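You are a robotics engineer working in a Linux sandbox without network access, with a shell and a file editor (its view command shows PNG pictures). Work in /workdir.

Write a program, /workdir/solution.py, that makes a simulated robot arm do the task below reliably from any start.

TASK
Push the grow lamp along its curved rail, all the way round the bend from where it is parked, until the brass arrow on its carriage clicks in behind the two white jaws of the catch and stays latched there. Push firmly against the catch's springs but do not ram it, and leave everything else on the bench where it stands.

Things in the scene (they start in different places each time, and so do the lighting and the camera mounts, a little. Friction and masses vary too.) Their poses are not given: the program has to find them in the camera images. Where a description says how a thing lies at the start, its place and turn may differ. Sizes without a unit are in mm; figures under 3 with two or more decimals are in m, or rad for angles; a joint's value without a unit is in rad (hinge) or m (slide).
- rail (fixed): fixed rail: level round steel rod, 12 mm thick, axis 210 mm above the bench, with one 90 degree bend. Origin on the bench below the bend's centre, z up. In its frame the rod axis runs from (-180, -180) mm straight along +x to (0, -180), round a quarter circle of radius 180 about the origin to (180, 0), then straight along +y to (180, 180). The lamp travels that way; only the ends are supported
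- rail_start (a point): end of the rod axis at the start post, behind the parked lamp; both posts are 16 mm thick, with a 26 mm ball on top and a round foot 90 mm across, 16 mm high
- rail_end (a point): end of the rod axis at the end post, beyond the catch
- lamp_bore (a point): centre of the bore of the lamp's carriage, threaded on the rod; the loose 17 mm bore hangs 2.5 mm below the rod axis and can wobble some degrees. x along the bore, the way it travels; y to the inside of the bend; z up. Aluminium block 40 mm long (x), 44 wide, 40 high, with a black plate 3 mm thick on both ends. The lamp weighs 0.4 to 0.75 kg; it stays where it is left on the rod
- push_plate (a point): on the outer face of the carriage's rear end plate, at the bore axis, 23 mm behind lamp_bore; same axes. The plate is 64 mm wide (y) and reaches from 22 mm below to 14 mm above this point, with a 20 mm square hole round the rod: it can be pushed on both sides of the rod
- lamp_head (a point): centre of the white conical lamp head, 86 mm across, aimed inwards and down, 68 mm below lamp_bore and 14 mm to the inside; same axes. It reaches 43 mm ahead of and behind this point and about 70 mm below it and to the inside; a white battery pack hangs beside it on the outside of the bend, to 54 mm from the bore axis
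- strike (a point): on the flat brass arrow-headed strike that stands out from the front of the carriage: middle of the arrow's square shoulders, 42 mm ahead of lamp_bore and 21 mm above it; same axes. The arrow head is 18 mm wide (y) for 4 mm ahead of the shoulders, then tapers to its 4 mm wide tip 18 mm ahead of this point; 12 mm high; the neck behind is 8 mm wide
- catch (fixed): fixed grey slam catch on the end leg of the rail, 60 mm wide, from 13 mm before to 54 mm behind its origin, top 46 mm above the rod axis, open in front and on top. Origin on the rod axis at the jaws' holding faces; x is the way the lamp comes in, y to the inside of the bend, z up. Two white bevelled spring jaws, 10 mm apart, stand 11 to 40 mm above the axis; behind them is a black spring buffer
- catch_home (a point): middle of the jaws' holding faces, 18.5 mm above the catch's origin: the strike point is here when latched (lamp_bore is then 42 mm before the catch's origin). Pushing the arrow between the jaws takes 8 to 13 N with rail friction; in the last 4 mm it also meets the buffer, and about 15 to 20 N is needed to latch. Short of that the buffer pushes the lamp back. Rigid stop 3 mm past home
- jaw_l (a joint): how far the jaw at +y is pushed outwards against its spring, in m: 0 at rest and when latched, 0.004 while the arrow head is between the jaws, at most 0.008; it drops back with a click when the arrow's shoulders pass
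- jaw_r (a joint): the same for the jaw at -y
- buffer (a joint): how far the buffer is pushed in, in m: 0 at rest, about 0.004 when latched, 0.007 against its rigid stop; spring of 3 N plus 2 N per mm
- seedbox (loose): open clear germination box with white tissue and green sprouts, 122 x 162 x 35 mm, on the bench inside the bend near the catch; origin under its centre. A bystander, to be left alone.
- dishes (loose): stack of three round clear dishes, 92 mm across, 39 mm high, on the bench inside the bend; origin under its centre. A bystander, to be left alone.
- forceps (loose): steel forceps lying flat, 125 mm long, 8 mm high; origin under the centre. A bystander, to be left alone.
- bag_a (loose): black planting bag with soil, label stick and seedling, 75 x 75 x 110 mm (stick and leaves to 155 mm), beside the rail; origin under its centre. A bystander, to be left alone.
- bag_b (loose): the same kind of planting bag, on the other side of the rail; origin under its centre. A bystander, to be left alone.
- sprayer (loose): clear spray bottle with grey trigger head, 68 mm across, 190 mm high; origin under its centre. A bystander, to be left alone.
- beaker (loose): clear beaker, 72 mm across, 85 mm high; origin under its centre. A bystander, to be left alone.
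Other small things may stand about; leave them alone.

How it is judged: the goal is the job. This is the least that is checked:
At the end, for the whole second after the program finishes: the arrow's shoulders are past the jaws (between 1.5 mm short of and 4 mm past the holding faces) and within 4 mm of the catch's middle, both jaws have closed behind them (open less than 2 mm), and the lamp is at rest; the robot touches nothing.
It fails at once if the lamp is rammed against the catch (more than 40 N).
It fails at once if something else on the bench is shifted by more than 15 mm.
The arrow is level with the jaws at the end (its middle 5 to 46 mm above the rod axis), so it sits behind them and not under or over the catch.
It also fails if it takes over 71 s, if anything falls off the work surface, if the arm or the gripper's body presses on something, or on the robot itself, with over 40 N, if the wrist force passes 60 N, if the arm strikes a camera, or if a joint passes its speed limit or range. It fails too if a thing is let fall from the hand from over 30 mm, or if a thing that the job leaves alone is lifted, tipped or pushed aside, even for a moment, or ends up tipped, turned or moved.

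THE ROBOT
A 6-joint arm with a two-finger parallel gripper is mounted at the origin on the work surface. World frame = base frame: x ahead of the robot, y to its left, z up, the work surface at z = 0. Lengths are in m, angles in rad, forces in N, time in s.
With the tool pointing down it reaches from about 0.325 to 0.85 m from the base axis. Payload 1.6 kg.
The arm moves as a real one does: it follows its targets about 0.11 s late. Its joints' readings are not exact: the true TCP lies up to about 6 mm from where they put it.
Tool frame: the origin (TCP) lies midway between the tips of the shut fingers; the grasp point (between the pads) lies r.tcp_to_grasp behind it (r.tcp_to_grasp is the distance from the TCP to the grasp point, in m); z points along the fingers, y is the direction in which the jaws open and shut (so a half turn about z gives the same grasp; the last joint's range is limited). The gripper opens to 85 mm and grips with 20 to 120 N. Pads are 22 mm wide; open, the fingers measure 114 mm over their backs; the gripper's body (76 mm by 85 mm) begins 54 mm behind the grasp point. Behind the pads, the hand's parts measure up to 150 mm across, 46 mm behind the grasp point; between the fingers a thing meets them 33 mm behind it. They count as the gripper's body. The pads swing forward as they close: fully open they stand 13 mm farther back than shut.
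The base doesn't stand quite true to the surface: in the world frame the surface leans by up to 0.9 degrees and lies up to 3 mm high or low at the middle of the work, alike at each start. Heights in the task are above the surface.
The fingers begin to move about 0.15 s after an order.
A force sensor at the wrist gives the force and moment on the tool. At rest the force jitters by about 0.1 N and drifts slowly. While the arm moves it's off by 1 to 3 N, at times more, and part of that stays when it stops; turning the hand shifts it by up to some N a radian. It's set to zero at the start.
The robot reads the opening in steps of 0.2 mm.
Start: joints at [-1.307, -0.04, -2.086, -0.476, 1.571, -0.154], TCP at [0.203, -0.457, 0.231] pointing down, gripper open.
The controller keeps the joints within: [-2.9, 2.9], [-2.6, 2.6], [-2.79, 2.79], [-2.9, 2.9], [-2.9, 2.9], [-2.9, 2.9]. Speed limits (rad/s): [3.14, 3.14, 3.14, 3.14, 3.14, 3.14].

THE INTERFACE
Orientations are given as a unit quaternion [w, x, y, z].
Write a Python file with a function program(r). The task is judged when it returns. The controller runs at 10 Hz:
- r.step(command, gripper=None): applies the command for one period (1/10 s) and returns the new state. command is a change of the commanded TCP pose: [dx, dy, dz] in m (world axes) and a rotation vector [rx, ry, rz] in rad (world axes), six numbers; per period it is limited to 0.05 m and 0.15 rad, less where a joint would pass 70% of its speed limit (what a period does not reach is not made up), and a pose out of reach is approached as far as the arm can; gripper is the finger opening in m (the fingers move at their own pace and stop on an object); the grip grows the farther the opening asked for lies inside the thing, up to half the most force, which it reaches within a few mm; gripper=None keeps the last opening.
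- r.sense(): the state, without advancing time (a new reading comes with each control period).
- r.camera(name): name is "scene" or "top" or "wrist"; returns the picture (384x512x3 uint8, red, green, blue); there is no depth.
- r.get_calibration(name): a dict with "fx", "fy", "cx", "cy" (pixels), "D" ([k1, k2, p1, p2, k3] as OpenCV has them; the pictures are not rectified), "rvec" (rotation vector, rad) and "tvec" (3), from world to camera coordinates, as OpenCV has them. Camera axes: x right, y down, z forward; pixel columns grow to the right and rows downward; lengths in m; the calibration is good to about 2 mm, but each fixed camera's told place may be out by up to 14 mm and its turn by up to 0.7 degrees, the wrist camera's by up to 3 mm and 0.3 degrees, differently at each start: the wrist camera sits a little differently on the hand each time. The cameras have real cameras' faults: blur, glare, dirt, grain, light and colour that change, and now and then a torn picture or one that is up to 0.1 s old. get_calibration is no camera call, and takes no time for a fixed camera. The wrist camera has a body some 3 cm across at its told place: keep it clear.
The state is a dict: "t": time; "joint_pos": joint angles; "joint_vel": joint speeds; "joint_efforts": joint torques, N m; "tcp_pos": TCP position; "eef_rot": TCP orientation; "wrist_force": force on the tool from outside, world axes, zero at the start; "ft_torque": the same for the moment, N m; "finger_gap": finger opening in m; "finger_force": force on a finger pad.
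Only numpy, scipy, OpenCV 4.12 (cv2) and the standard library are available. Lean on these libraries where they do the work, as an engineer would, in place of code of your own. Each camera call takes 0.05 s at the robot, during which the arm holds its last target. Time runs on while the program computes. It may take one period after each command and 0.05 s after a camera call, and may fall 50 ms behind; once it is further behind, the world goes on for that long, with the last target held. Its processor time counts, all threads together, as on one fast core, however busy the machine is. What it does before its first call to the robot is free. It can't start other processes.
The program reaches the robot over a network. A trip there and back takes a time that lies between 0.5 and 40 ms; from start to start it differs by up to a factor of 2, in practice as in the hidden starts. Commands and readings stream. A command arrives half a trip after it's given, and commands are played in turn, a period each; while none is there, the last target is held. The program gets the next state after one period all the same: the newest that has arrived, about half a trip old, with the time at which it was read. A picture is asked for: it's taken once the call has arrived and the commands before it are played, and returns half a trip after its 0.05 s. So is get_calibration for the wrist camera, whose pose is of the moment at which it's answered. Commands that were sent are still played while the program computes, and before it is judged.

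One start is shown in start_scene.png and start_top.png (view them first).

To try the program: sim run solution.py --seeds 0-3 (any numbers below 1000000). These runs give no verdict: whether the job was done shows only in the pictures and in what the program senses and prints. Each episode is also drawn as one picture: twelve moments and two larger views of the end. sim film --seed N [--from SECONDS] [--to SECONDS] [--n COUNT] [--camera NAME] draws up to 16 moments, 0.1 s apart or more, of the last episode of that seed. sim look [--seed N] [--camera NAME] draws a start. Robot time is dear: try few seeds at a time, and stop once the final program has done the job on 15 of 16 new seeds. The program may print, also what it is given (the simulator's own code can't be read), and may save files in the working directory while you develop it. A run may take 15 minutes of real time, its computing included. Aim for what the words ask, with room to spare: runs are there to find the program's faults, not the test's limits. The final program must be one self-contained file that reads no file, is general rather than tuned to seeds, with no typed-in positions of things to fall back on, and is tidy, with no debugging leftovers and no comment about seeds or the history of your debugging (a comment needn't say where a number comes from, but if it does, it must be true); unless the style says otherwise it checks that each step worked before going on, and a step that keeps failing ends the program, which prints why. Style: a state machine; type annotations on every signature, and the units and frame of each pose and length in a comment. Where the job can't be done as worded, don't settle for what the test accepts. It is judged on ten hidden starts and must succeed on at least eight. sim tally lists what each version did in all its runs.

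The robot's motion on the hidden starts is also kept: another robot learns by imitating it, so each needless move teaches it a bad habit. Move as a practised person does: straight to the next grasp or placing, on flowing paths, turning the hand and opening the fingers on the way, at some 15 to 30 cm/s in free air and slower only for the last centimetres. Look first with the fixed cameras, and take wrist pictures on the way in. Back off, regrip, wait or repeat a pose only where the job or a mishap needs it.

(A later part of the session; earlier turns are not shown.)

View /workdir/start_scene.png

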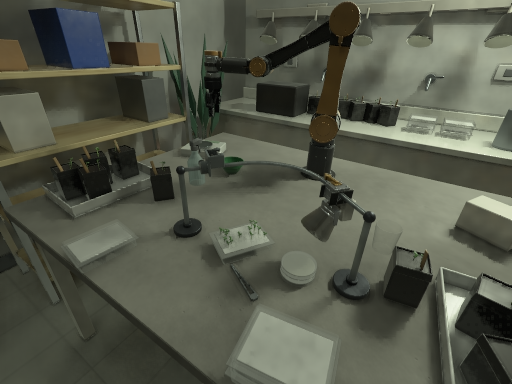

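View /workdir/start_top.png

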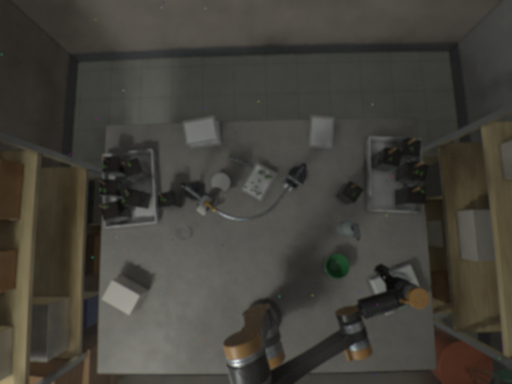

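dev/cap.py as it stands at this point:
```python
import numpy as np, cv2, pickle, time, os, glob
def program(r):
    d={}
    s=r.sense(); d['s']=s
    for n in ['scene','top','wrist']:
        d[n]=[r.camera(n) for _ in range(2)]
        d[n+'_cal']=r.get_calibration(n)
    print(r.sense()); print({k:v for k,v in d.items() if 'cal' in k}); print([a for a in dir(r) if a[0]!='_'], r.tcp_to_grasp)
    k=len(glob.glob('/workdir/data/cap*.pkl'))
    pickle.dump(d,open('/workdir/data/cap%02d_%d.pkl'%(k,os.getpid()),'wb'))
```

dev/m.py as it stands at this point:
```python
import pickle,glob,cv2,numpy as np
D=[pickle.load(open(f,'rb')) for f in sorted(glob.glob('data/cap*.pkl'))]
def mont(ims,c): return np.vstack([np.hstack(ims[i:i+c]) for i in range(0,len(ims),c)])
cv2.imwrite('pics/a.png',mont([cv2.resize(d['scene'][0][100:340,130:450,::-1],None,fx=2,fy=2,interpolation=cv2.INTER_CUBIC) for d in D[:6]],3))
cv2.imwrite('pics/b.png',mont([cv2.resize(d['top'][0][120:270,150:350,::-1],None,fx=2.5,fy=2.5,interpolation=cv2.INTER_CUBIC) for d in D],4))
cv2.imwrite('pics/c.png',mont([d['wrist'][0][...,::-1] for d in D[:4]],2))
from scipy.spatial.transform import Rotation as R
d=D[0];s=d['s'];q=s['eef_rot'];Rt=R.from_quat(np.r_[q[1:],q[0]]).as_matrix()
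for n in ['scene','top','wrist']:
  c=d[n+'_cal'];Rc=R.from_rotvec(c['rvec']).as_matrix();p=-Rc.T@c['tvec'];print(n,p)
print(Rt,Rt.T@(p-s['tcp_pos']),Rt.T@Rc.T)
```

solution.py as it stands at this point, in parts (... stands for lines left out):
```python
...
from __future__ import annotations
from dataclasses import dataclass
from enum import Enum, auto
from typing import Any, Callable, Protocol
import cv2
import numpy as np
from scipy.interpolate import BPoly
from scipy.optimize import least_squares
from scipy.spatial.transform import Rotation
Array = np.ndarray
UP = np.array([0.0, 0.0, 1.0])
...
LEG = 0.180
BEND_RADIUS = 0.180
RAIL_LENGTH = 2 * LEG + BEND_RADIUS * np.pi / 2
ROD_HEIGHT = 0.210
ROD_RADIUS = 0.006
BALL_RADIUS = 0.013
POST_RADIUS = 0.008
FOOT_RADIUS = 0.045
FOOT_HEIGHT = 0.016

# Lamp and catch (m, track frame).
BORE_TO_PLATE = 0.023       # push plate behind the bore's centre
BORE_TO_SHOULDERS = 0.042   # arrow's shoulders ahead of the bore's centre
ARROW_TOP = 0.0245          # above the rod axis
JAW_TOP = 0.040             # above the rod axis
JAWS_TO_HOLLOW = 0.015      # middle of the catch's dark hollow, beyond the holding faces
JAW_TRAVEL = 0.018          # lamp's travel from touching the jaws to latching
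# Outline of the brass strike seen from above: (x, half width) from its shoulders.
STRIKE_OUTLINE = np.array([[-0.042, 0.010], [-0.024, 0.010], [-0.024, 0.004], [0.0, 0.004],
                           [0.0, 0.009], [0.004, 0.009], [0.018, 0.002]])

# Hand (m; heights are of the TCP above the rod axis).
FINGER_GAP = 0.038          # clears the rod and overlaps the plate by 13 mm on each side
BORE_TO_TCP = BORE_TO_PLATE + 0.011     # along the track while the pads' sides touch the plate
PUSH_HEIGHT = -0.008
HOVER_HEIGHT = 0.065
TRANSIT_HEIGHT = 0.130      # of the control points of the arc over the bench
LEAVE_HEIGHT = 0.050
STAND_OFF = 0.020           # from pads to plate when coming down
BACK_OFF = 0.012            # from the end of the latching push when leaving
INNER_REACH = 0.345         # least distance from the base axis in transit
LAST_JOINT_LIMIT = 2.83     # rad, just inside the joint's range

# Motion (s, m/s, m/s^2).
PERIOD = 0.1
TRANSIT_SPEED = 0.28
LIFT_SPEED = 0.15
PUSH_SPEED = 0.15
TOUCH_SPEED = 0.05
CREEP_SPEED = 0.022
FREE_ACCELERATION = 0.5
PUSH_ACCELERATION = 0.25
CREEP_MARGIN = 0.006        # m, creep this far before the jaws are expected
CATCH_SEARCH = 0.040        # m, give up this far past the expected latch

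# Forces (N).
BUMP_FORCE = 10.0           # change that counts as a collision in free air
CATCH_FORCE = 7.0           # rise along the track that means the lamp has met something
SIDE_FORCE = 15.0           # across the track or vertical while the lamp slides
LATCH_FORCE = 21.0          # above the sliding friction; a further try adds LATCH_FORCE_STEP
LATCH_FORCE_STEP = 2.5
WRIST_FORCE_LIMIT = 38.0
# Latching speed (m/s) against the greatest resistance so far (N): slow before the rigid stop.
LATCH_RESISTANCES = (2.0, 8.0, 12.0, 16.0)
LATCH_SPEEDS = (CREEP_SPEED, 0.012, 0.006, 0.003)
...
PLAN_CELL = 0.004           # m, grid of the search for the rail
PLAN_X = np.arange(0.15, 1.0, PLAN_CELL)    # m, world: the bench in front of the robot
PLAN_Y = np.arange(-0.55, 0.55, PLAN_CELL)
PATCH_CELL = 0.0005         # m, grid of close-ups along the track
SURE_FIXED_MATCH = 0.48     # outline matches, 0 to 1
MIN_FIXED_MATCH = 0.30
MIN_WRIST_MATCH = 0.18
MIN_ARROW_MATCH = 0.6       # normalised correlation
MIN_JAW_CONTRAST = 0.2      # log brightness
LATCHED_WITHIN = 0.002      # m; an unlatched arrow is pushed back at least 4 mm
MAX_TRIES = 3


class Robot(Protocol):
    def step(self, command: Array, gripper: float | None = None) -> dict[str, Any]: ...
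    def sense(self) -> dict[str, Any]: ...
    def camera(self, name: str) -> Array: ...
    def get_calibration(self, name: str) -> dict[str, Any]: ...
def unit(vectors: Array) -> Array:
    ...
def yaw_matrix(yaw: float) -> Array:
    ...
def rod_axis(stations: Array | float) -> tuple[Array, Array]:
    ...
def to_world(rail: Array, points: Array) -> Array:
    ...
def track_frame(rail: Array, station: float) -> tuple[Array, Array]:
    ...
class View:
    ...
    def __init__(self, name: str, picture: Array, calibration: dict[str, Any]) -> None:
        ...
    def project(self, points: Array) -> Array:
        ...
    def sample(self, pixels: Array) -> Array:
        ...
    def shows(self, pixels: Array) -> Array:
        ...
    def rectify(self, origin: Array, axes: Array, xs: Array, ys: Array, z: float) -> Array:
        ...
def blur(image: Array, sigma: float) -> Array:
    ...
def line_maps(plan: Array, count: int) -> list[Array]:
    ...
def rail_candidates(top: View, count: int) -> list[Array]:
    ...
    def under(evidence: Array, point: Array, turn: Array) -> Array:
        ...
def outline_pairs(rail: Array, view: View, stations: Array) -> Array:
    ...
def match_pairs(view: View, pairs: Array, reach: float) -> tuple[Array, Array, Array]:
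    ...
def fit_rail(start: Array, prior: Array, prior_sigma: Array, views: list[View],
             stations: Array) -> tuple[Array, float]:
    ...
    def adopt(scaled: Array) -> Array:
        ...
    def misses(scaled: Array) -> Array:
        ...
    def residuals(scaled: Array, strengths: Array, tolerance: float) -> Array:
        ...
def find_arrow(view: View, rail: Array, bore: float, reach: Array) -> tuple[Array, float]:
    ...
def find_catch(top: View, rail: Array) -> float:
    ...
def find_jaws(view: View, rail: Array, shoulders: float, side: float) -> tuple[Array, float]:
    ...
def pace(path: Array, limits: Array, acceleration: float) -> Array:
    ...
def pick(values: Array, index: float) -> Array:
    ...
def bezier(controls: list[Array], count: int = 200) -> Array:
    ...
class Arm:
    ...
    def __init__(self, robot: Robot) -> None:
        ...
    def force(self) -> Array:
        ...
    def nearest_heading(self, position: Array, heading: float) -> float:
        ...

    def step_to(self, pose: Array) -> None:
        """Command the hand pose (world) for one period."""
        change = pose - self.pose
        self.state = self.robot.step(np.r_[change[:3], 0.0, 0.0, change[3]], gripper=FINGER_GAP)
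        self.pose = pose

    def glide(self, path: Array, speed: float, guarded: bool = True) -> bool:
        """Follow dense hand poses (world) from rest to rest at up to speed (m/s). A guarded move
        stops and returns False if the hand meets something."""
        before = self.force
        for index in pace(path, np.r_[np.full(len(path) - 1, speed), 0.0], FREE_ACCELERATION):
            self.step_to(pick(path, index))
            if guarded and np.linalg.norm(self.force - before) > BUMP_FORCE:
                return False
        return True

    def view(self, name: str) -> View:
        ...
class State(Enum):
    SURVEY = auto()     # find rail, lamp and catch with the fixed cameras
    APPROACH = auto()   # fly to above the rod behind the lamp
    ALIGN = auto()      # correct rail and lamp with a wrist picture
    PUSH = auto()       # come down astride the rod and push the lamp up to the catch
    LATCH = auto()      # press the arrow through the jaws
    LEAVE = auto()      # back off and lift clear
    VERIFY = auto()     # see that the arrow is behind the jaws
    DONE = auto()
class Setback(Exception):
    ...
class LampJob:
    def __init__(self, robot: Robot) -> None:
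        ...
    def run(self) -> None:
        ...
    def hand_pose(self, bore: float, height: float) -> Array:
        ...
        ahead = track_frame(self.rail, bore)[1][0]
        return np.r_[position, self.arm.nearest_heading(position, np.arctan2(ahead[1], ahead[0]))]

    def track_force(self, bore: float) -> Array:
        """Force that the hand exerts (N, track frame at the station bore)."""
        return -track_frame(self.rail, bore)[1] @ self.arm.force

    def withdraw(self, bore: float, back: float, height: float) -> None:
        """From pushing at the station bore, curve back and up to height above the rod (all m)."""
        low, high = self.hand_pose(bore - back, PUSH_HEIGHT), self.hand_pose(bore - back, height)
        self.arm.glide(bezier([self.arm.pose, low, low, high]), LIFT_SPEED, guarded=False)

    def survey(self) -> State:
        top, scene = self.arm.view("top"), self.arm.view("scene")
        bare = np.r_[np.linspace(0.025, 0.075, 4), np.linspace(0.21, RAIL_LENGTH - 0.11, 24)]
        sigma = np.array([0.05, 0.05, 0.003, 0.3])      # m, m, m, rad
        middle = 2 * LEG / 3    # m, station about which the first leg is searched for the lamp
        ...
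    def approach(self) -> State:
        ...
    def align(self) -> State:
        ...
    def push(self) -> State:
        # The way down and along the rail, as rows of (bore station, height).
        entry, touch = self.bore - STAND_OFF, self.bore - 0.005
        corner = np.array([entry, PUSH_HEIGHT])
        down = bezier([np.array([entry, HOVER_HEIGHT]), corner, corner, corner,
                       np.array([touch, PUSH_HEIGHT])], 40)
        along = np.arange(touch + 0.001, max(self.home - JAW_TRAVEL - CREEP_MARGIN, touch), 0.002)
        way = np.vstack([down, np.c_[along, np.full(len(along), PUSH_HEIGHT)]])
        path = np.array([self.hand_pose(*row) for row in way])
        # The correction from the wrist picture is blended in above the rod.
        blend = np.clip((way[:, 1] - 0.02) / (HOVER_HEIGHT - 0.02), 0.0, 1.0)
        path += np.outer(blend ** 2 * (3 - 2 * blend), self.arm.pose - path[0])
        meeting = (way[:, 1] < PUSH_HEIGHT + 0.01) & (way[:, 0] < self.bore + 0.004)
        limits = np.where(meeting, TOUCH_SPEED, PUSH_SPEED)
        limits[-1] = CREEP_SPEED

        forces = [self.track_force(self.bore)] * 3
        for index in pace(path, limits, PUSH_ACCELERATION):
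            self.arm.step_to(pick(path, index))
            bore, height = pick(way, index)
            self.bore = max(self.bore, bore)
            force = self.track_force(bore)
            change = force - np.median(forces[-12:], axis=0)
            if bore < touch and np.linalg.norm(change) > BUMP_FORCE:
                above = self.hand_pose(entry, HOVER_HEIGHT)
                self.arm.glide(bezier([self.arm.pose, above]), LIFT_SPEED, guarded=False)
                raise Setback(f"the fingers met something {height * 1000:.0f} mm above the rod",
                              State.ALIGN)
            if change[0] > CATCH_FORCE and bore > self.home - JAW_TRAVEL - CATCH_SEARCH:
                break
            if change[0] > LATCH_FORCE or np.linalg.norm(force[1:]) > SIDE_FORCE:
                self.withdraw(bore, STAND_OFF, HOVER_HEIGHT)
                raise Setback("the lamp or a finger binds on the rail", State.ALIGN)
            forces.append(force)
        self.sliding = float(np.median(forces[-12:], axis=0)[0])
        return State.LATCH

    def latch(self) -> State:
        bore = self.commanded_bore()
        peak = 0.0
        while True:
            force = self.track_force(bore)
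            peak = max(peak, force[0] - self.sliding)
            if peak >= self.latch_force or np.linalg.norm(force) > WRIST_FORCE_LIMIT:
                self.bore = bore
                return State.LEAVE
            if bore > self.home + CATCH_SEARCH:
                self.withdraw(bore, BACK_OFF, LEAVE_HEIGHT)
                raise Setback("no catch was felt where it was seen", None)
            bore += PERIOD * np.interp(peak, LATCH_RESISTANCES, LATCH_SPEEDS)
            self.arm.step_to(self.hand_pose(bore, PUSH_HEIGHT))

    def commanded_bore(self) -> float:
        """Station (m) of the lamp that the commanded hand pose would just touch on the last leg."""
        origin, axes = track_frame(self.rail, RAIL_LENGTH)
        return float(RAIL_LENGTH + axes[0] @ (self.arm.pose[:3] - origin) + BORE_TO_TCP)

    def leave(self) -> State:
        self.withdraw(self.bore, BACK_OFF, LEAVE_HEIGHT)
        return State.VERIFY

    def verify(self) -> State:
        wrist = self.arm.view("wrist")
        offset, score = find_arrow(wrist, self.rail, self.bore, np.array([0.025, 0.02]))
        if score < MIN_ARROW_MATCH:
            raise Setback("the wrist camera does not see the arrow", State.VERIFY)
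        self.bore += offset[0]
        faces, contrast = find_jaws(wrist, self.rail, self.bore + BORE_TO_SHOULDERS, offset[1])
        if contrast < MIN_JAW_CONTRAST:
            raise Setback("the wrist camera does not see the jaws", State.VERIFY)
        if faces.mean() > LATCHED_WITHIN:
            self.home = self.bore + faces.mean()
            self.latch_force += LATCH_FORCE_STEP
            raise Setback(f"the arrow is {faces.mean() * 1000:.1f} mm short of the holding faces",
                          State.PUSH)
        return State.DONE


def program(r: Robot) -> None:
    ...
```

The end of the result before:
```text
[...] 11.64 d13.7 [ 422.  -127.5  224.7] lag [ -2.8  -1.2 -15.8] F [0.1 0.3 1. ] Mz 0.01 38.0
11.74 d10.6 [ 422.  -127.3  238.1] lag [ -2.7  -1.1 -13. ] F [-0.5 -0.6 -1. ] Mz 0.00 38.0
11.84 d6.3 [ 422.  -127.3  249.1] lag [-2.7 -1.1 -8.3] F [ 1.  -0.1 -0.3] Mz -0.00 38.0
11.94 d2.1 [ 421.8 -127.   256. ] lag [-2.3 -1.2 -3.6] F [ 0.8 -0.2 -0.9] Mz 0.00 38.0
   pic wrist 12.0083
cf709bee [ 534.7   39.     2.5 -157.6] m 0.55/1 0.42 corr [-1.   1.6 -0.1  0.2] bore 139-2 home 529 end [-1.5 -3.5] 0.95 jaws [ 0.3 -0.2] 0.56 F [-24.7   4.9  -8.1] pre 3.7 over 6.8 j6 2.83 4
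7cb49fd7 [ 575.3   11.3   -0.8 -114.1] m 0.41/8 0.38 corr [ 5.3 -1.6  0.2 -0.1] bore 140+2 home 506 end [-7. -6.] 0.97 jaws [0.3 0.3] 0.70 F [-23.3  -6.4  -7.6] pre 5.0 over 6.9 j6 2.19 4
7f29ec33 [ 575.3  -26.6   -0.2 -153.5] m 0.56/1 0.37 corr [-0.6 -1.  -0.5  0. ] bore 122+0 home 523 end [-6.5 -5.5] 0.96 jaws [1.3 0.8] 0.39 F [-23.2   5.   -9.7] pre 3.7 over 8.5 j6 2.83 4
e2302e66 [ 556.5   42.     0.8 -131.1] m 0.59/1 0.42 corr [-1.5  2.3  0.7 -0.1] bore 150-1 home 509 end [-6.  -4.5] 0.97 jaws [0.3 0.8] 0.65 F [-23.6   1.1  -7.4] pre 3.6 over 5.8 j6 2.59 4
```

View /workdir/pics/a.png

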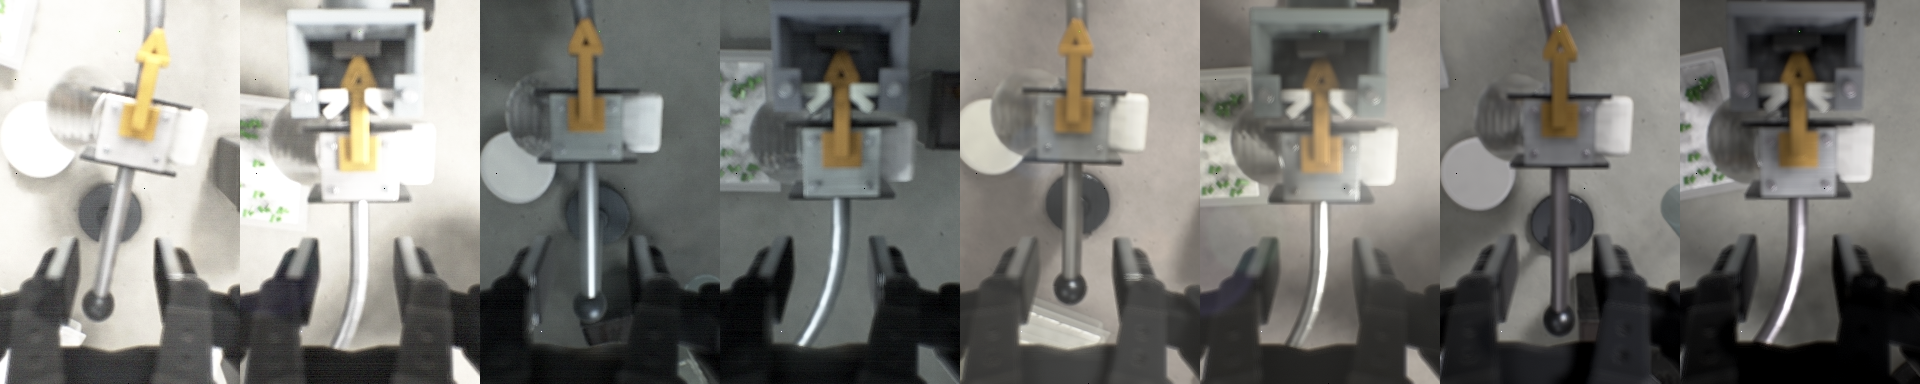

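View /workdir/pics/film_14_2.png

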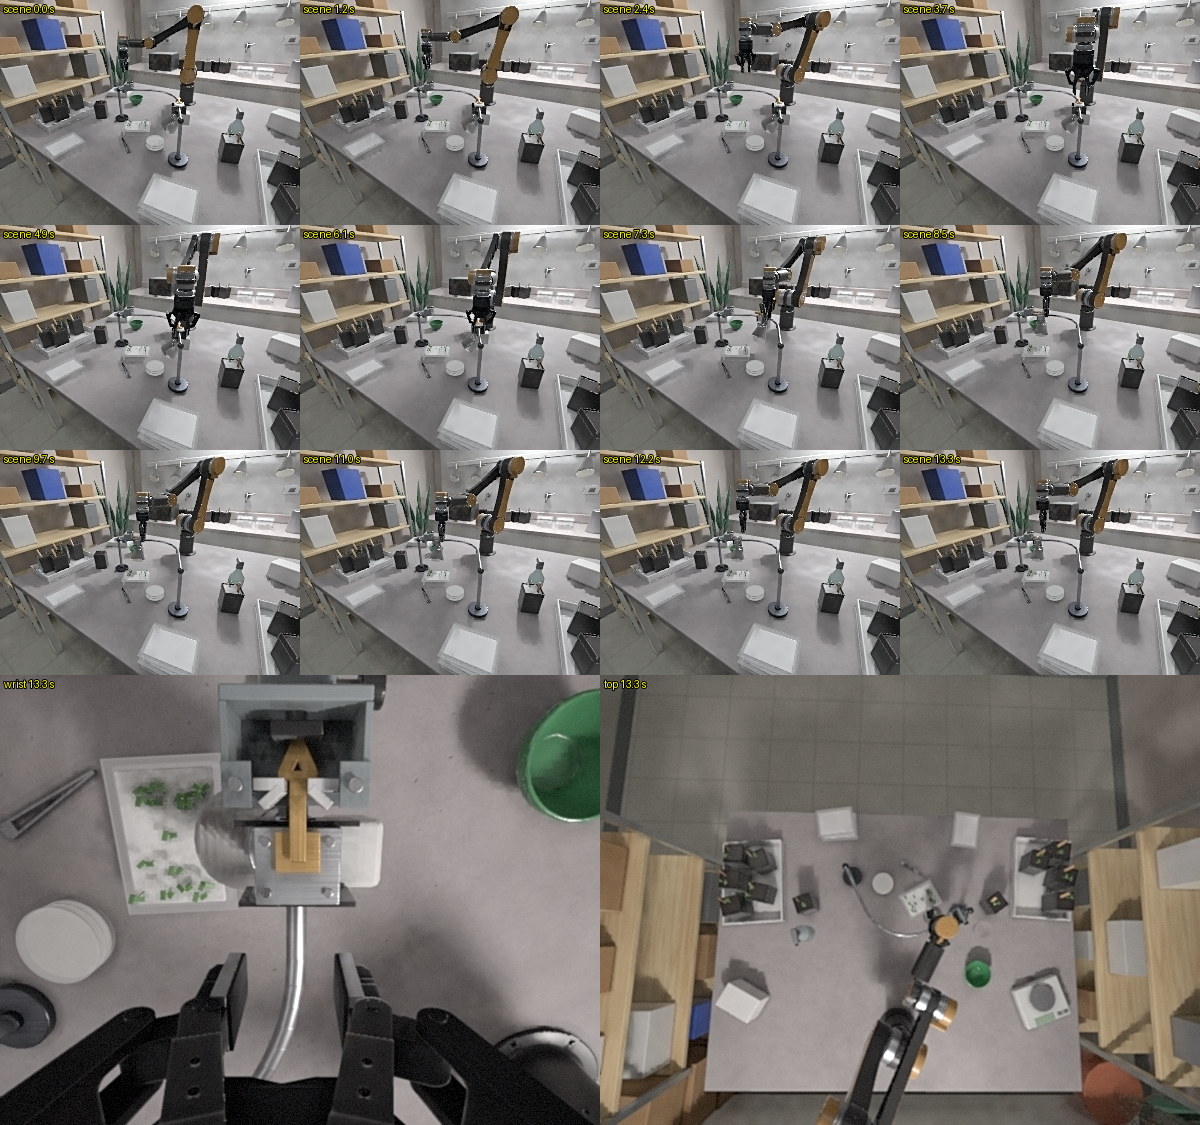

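```bash
cd /workdir; python3 - <<'E'
s=open('solution.py').read()
def rep(a,b):
    global s
    assert a in s,a
    s=s.replace(a,b)
rep('''    def glide(self, path: Array, speed: float, guarded: bool = True) -> bool:
        """Follow dense hand poses (world) from rest to rest at up to speed (m/s). A guarded move
        stops and returns False if the hand meets something."""
        before = self.force
        for index in pace(path, np.r_[np.full(len(path) - 1, speed), 0.0], FREE_ACCELERATION):''','''    def glide(self, path: Array, speed: Array | float, guarded: bool = True) -> bool:
        """Follow dense hand poses (world) from rest to rest at up to speed (m/s, one for all or
        one for each). A guarded move stops and returns False if the hand meets something."""
        before = self.force
        limits = np.r_[np.broadcast_to(speed, len(path))[:-1], 0.0]
        for index in pace(path, limits, FREE_ACCELERATION):''')
rep('''    def withdraw(self, bore: float, back: float, height: float) -> None:
        """From pushing at the station bore, curve back and up to height above the rod (all m)."""
        low, high = self.hand_pose(bore - back, PUSH_HEIGHT), self.hand_pose(bore - back, height)
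        self.arm.glide(bezier([self.arm.pose, low, low, high]), LIFT_SPEED, guarded=False)
''','''    def withdraw(self, height: float) -> None:
        """Ease straight back off the plate, then curve up to height (m) above the rod axis."""
        low, high = (self.hand_pose(self.bore - STAND_OFF, z) for z in (PUSH_HEIGHT, height))
        path = bezier([self.arm.pose, low, low, low, high])
        touching = np.linalg.norm(path[:, :3] - path[0, :3], axis=1) < 0.6 * STAND_OFF
        self.arm.glide(path, np.where(touching, TOUCH_SPEED, LIFT_SPEED), guarded=False)
''')
rep("self.withdraw(bore, STAND_OFF, HOVER_HEIGHT)","self.bore = max(self.bore, bore)\n                self.withdraw(HOVER_HEIGHT)")
rep("            self.bore = max(self.bore, bore)\n            force =","            force =")
rep("        self.sliding = float(","        self.bore = bore\n        self.sliding = float(")
a=s.index("    def latch(");b=s.index("    def verify(")
s=s[:a]+'''    def latch(self) -> State:
        peak = 0.0      # N, greatest resistance so far
        while self.bore < self.home + CATCH_SEARCH:
            force = self.track_force(self.bore)
            peak = max(peak, force[0] - self.sliding)
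            if peak >= self.latch_force or np.linalg.norm(force) > WRIST_FORCE_LIMIT:
                return State.LEAVE
            self.bore += PERIOD * np.interp(peak, LATCH_RESISTANCES, LATCH_SPEEDS)
            self.arm.step_to(self.hand_pose(self.bore, PUSH_HEIGHT))
        self.withdraw(LEAVE_HEIGHT)
        raise Setback("no catch was felt where it was seen", None)

    def leave(self) -> State:
        self.withdraw(LEAVE_HEIGHT)
        return State.VERIFY

'''+s[b:]
rep("BACK_OFF = 0.012            # from the end of the latching push when leaving\n","")
rep("# from pads to plate when coming down","# from pads to plate when coming down or going up")
rep("PUSH_HEIGHT])], 40)","PUSH_HEIGHT])], 100)")
rep("JAWS_TO_HOLLOW = 0.015","JAWS_TO_HOLLOW = 0.017")
rep("LATCHED_WITHIN = 0.002      # m; an unlatched arrow is pushed back at least 4 mm","LATCHED_WITHIN = 0.0024     # m; the buffer pushes an unlatched arrow back by about 4 mm")
rep("BUMP_FORCE = 10.0","BUMP_FORCE = 14.0")
open('solution.py','w').write(s)
E
sed -i '/print(r.sense())/d' dev/cap.py; sim run dev/cap.py --seeds 100-123 | tail -1
cat > dev/t4.py <<'E'
import pickle,glob,sys,time
sys.path.insert(0,'/workdir')
import solution as S
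from solution import *
np.set_printoptions(suppress=True,linewidth=220,precision=1);cv2.setNumThreads(1)
of=S.fit_rail;ims=[]
for f in sorted(glob.glob('data/cap*.pkl')):
    d=pickle.load(open(f,'rb'))
    class Fake:
        def sense(s): return d['s']
        def camera(s,n): return d[n][0]
        def get_calibration(s,n): return d[n+'_cal']
    M=[]
    def ff(*a): r=of(*a);M.append((r[1],a[3],[v.error.copy() for v in a[3]]));return r
    S.fit_rail=ff;J=LampJob(Fake());t=time.time()
    try: J.survey()
    except Setback as e: print(e)
    t=time.time()-t
    _,V,E=max(M,key=lambda m:m[0])
    for v,e in zip(V,E): v.error=e
    h=J.hand_pose(J.bore-.02,0)
    print(f[5:10],'%.2f'%t,J.rail*[1e3,1e3,1e3,57.3],[round(m[0],2) for m in M],'bore %.0f catch %.0f skew %.0f'%(J.bore*1e3,J.home*1e3+42,np.degrees(h[3]-J.rail[3])))
    s=np.arange(-0.02,RAIL_LENGTH+0.02,0.0007);p,t=rod_axis(s);y=np.arange(.035,-.035,-.0007)
    im=(np.exp(V[0].sample(V[0].project(to_world(J.rail,p[None]+y[:,None,None]*np.cross(UP,t)[None]+.02*UP))))-15).clip(0,255).astype(np.uint8)[...,::-1].copy()
    for u in (0,J.bore,J.bore+.042,J.home+.042,RAIL_LENGTH): im[::3,int((u+.02)/.0007)]=(0,0,255)
    ims.append(im)
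n=len(ims)//2
cv2.imwrite('pics/a.png',np.hstack([np.vstack(ims[:n]),np.vstack(ims[n:2*n])]))
E
OMP_NUM_THREADS=1 python3 dev/t4.py
```

View /workdir/pics/a.png

```text
24 run
cap00 0.31 [ 556.5   41.9    0.8 -131.1] [0.59] bore 150 catch 549 skew 0
cap01 0.31 [ 534.7   39.1    2.5 -157.6] [0.56] bore 139 catch 569 skew 12
cap02 0.30 [ 575.5  -26.6   -0.3 -153.5] [0.56] bore 122 catch 562 skew 2
cap03 0.88 [ 575.3   11.2   -0.8 -114.1] [0.32, 0.15, 0.41, 0.18, 0.16, 0.19, 0.26, 0.41] bore 140 catch 546 skew 0
cap04 0.29 [ 662.5  -65.     0.8 -144.9] [0.53] bore 116 catch 544 skew 0
cap05 0.30 [ 580.1  111.3    2.1 -154.2] [0.53] bore 159 catch 541 skew 13
cap06 0.29 [ 547.3  -89.7    0.8 -140. ] [0.55] bore 146 catch 553 skew 0
cap07 0.30 [ 632.5  -36.6    0.8 -147.8] [0.54] bore 159 catch 570 skew 0
cap08 0.30 [ 575.6   24.9    0.2 -143.9] [0.51] bore 162 catch 551 skew 0
cap09 0.32 [ 613.5  -92.7    0.7 -155.6] [0.51] bore 146 catch 553 skew -0
cap10 0.30 [ 604.5  -39.5   -0.5 -118.5] [0.53] bore 150 catch 534 skew 0
cap11 0.30 [ 620.7  -22.1    0.5 -130.7] [0.55] bore 164 catch 571 skew 0
cap12 0.30 [ 606.7    5.     0.1 -152.1] [0.54] bore 147 catch 562 skew 2
cap13 0.30 [ 595.8   -3.     1.3 -134.6] [0.51] bore 141 catch 536 skew 0
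cap14 0.29 [ 623.5  -87.2    1.2 -136.6] [0.55] bore 129 catch 535 skew 0
cap15 0.29 [ 579.1   26.7   -0.3 -124. ] [0.51] bore 119 catch 529 skew 0
cap16 0.32 [ 544.9  103.6    0.3 -142.7] [0.53] bore 141 catch 541 skew 4
cap17 0.30 [ 607.7   52.7   -1.3 -134.9] [0.54] bore 117 catch 569 skew 0
cap18 0.30 [ 589.3   -7.5    1.7 -141.9] [0.55] bore 135 catch 532 skew 0
cap19 0.30 [ 617.8  -73.7    0.1 -132.8] [0.55] bore 132 catch 538 skew 0
cap20 0.31 [ 582.    74.2    1.1 -157.2] [0.52] bore 126 catch 552 skew 13
cap21 0.30 [ 586.3 -123.8    1.5 -125.4] [0.5] bore 160 catch 560 skew 0
cap22 0.30 [ 581.    41.4    1.  -120.3] [0.51] bore 122 catch 532 skew 0
cap23 0.30 [ 616.9  -34.3    0.1 -129.9] [0.57] bore 113 catch 576 skew 0
cap24 0.89 [ 556.    41.3   -0.1 -114.4] [0.46, 0.46, 0.46, 0.46, 0.23, 0.22, 0.22, 0.18] bore 130 catch 555 skew -0
cap25 0.31 [ 598.3  -22.1    0.4 -141.4] [0.57] bore 116 catch 541 skew 0
cap26 0.30 [ 528.1    8.9    0.2 -148. ] [0.5] bore 132 catch 528 skew 1
cap27 0.32 [ 557.    32.7    2.  -151.3] [0.5] bore 139 catch 525 skew 5
cap28 0.30 [ 673.2   -5.8    0.4 -128. ] [0.57] bore 165 catch 553 skew 0
cap29 0.31 [ 546.    35.7    0.5 -131.5] [0.57] bore 124 catch 564 skew 0
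cap30 0.91 [ 559.4  -28.    -1.  -148.4] [0.46, 0.46, 0.46, 0.19, 0.22, 0.25, 0.23, 0.15] bore 158 catch 551 skew 0
cap31 0.91 [ 554.3  -48.4    0.4 -149.7] [0.43, 0.43, 0.42, 0.21, 0.16, 0.19, 0.12, 0.14] bore 158 catch 571 skew 0
```

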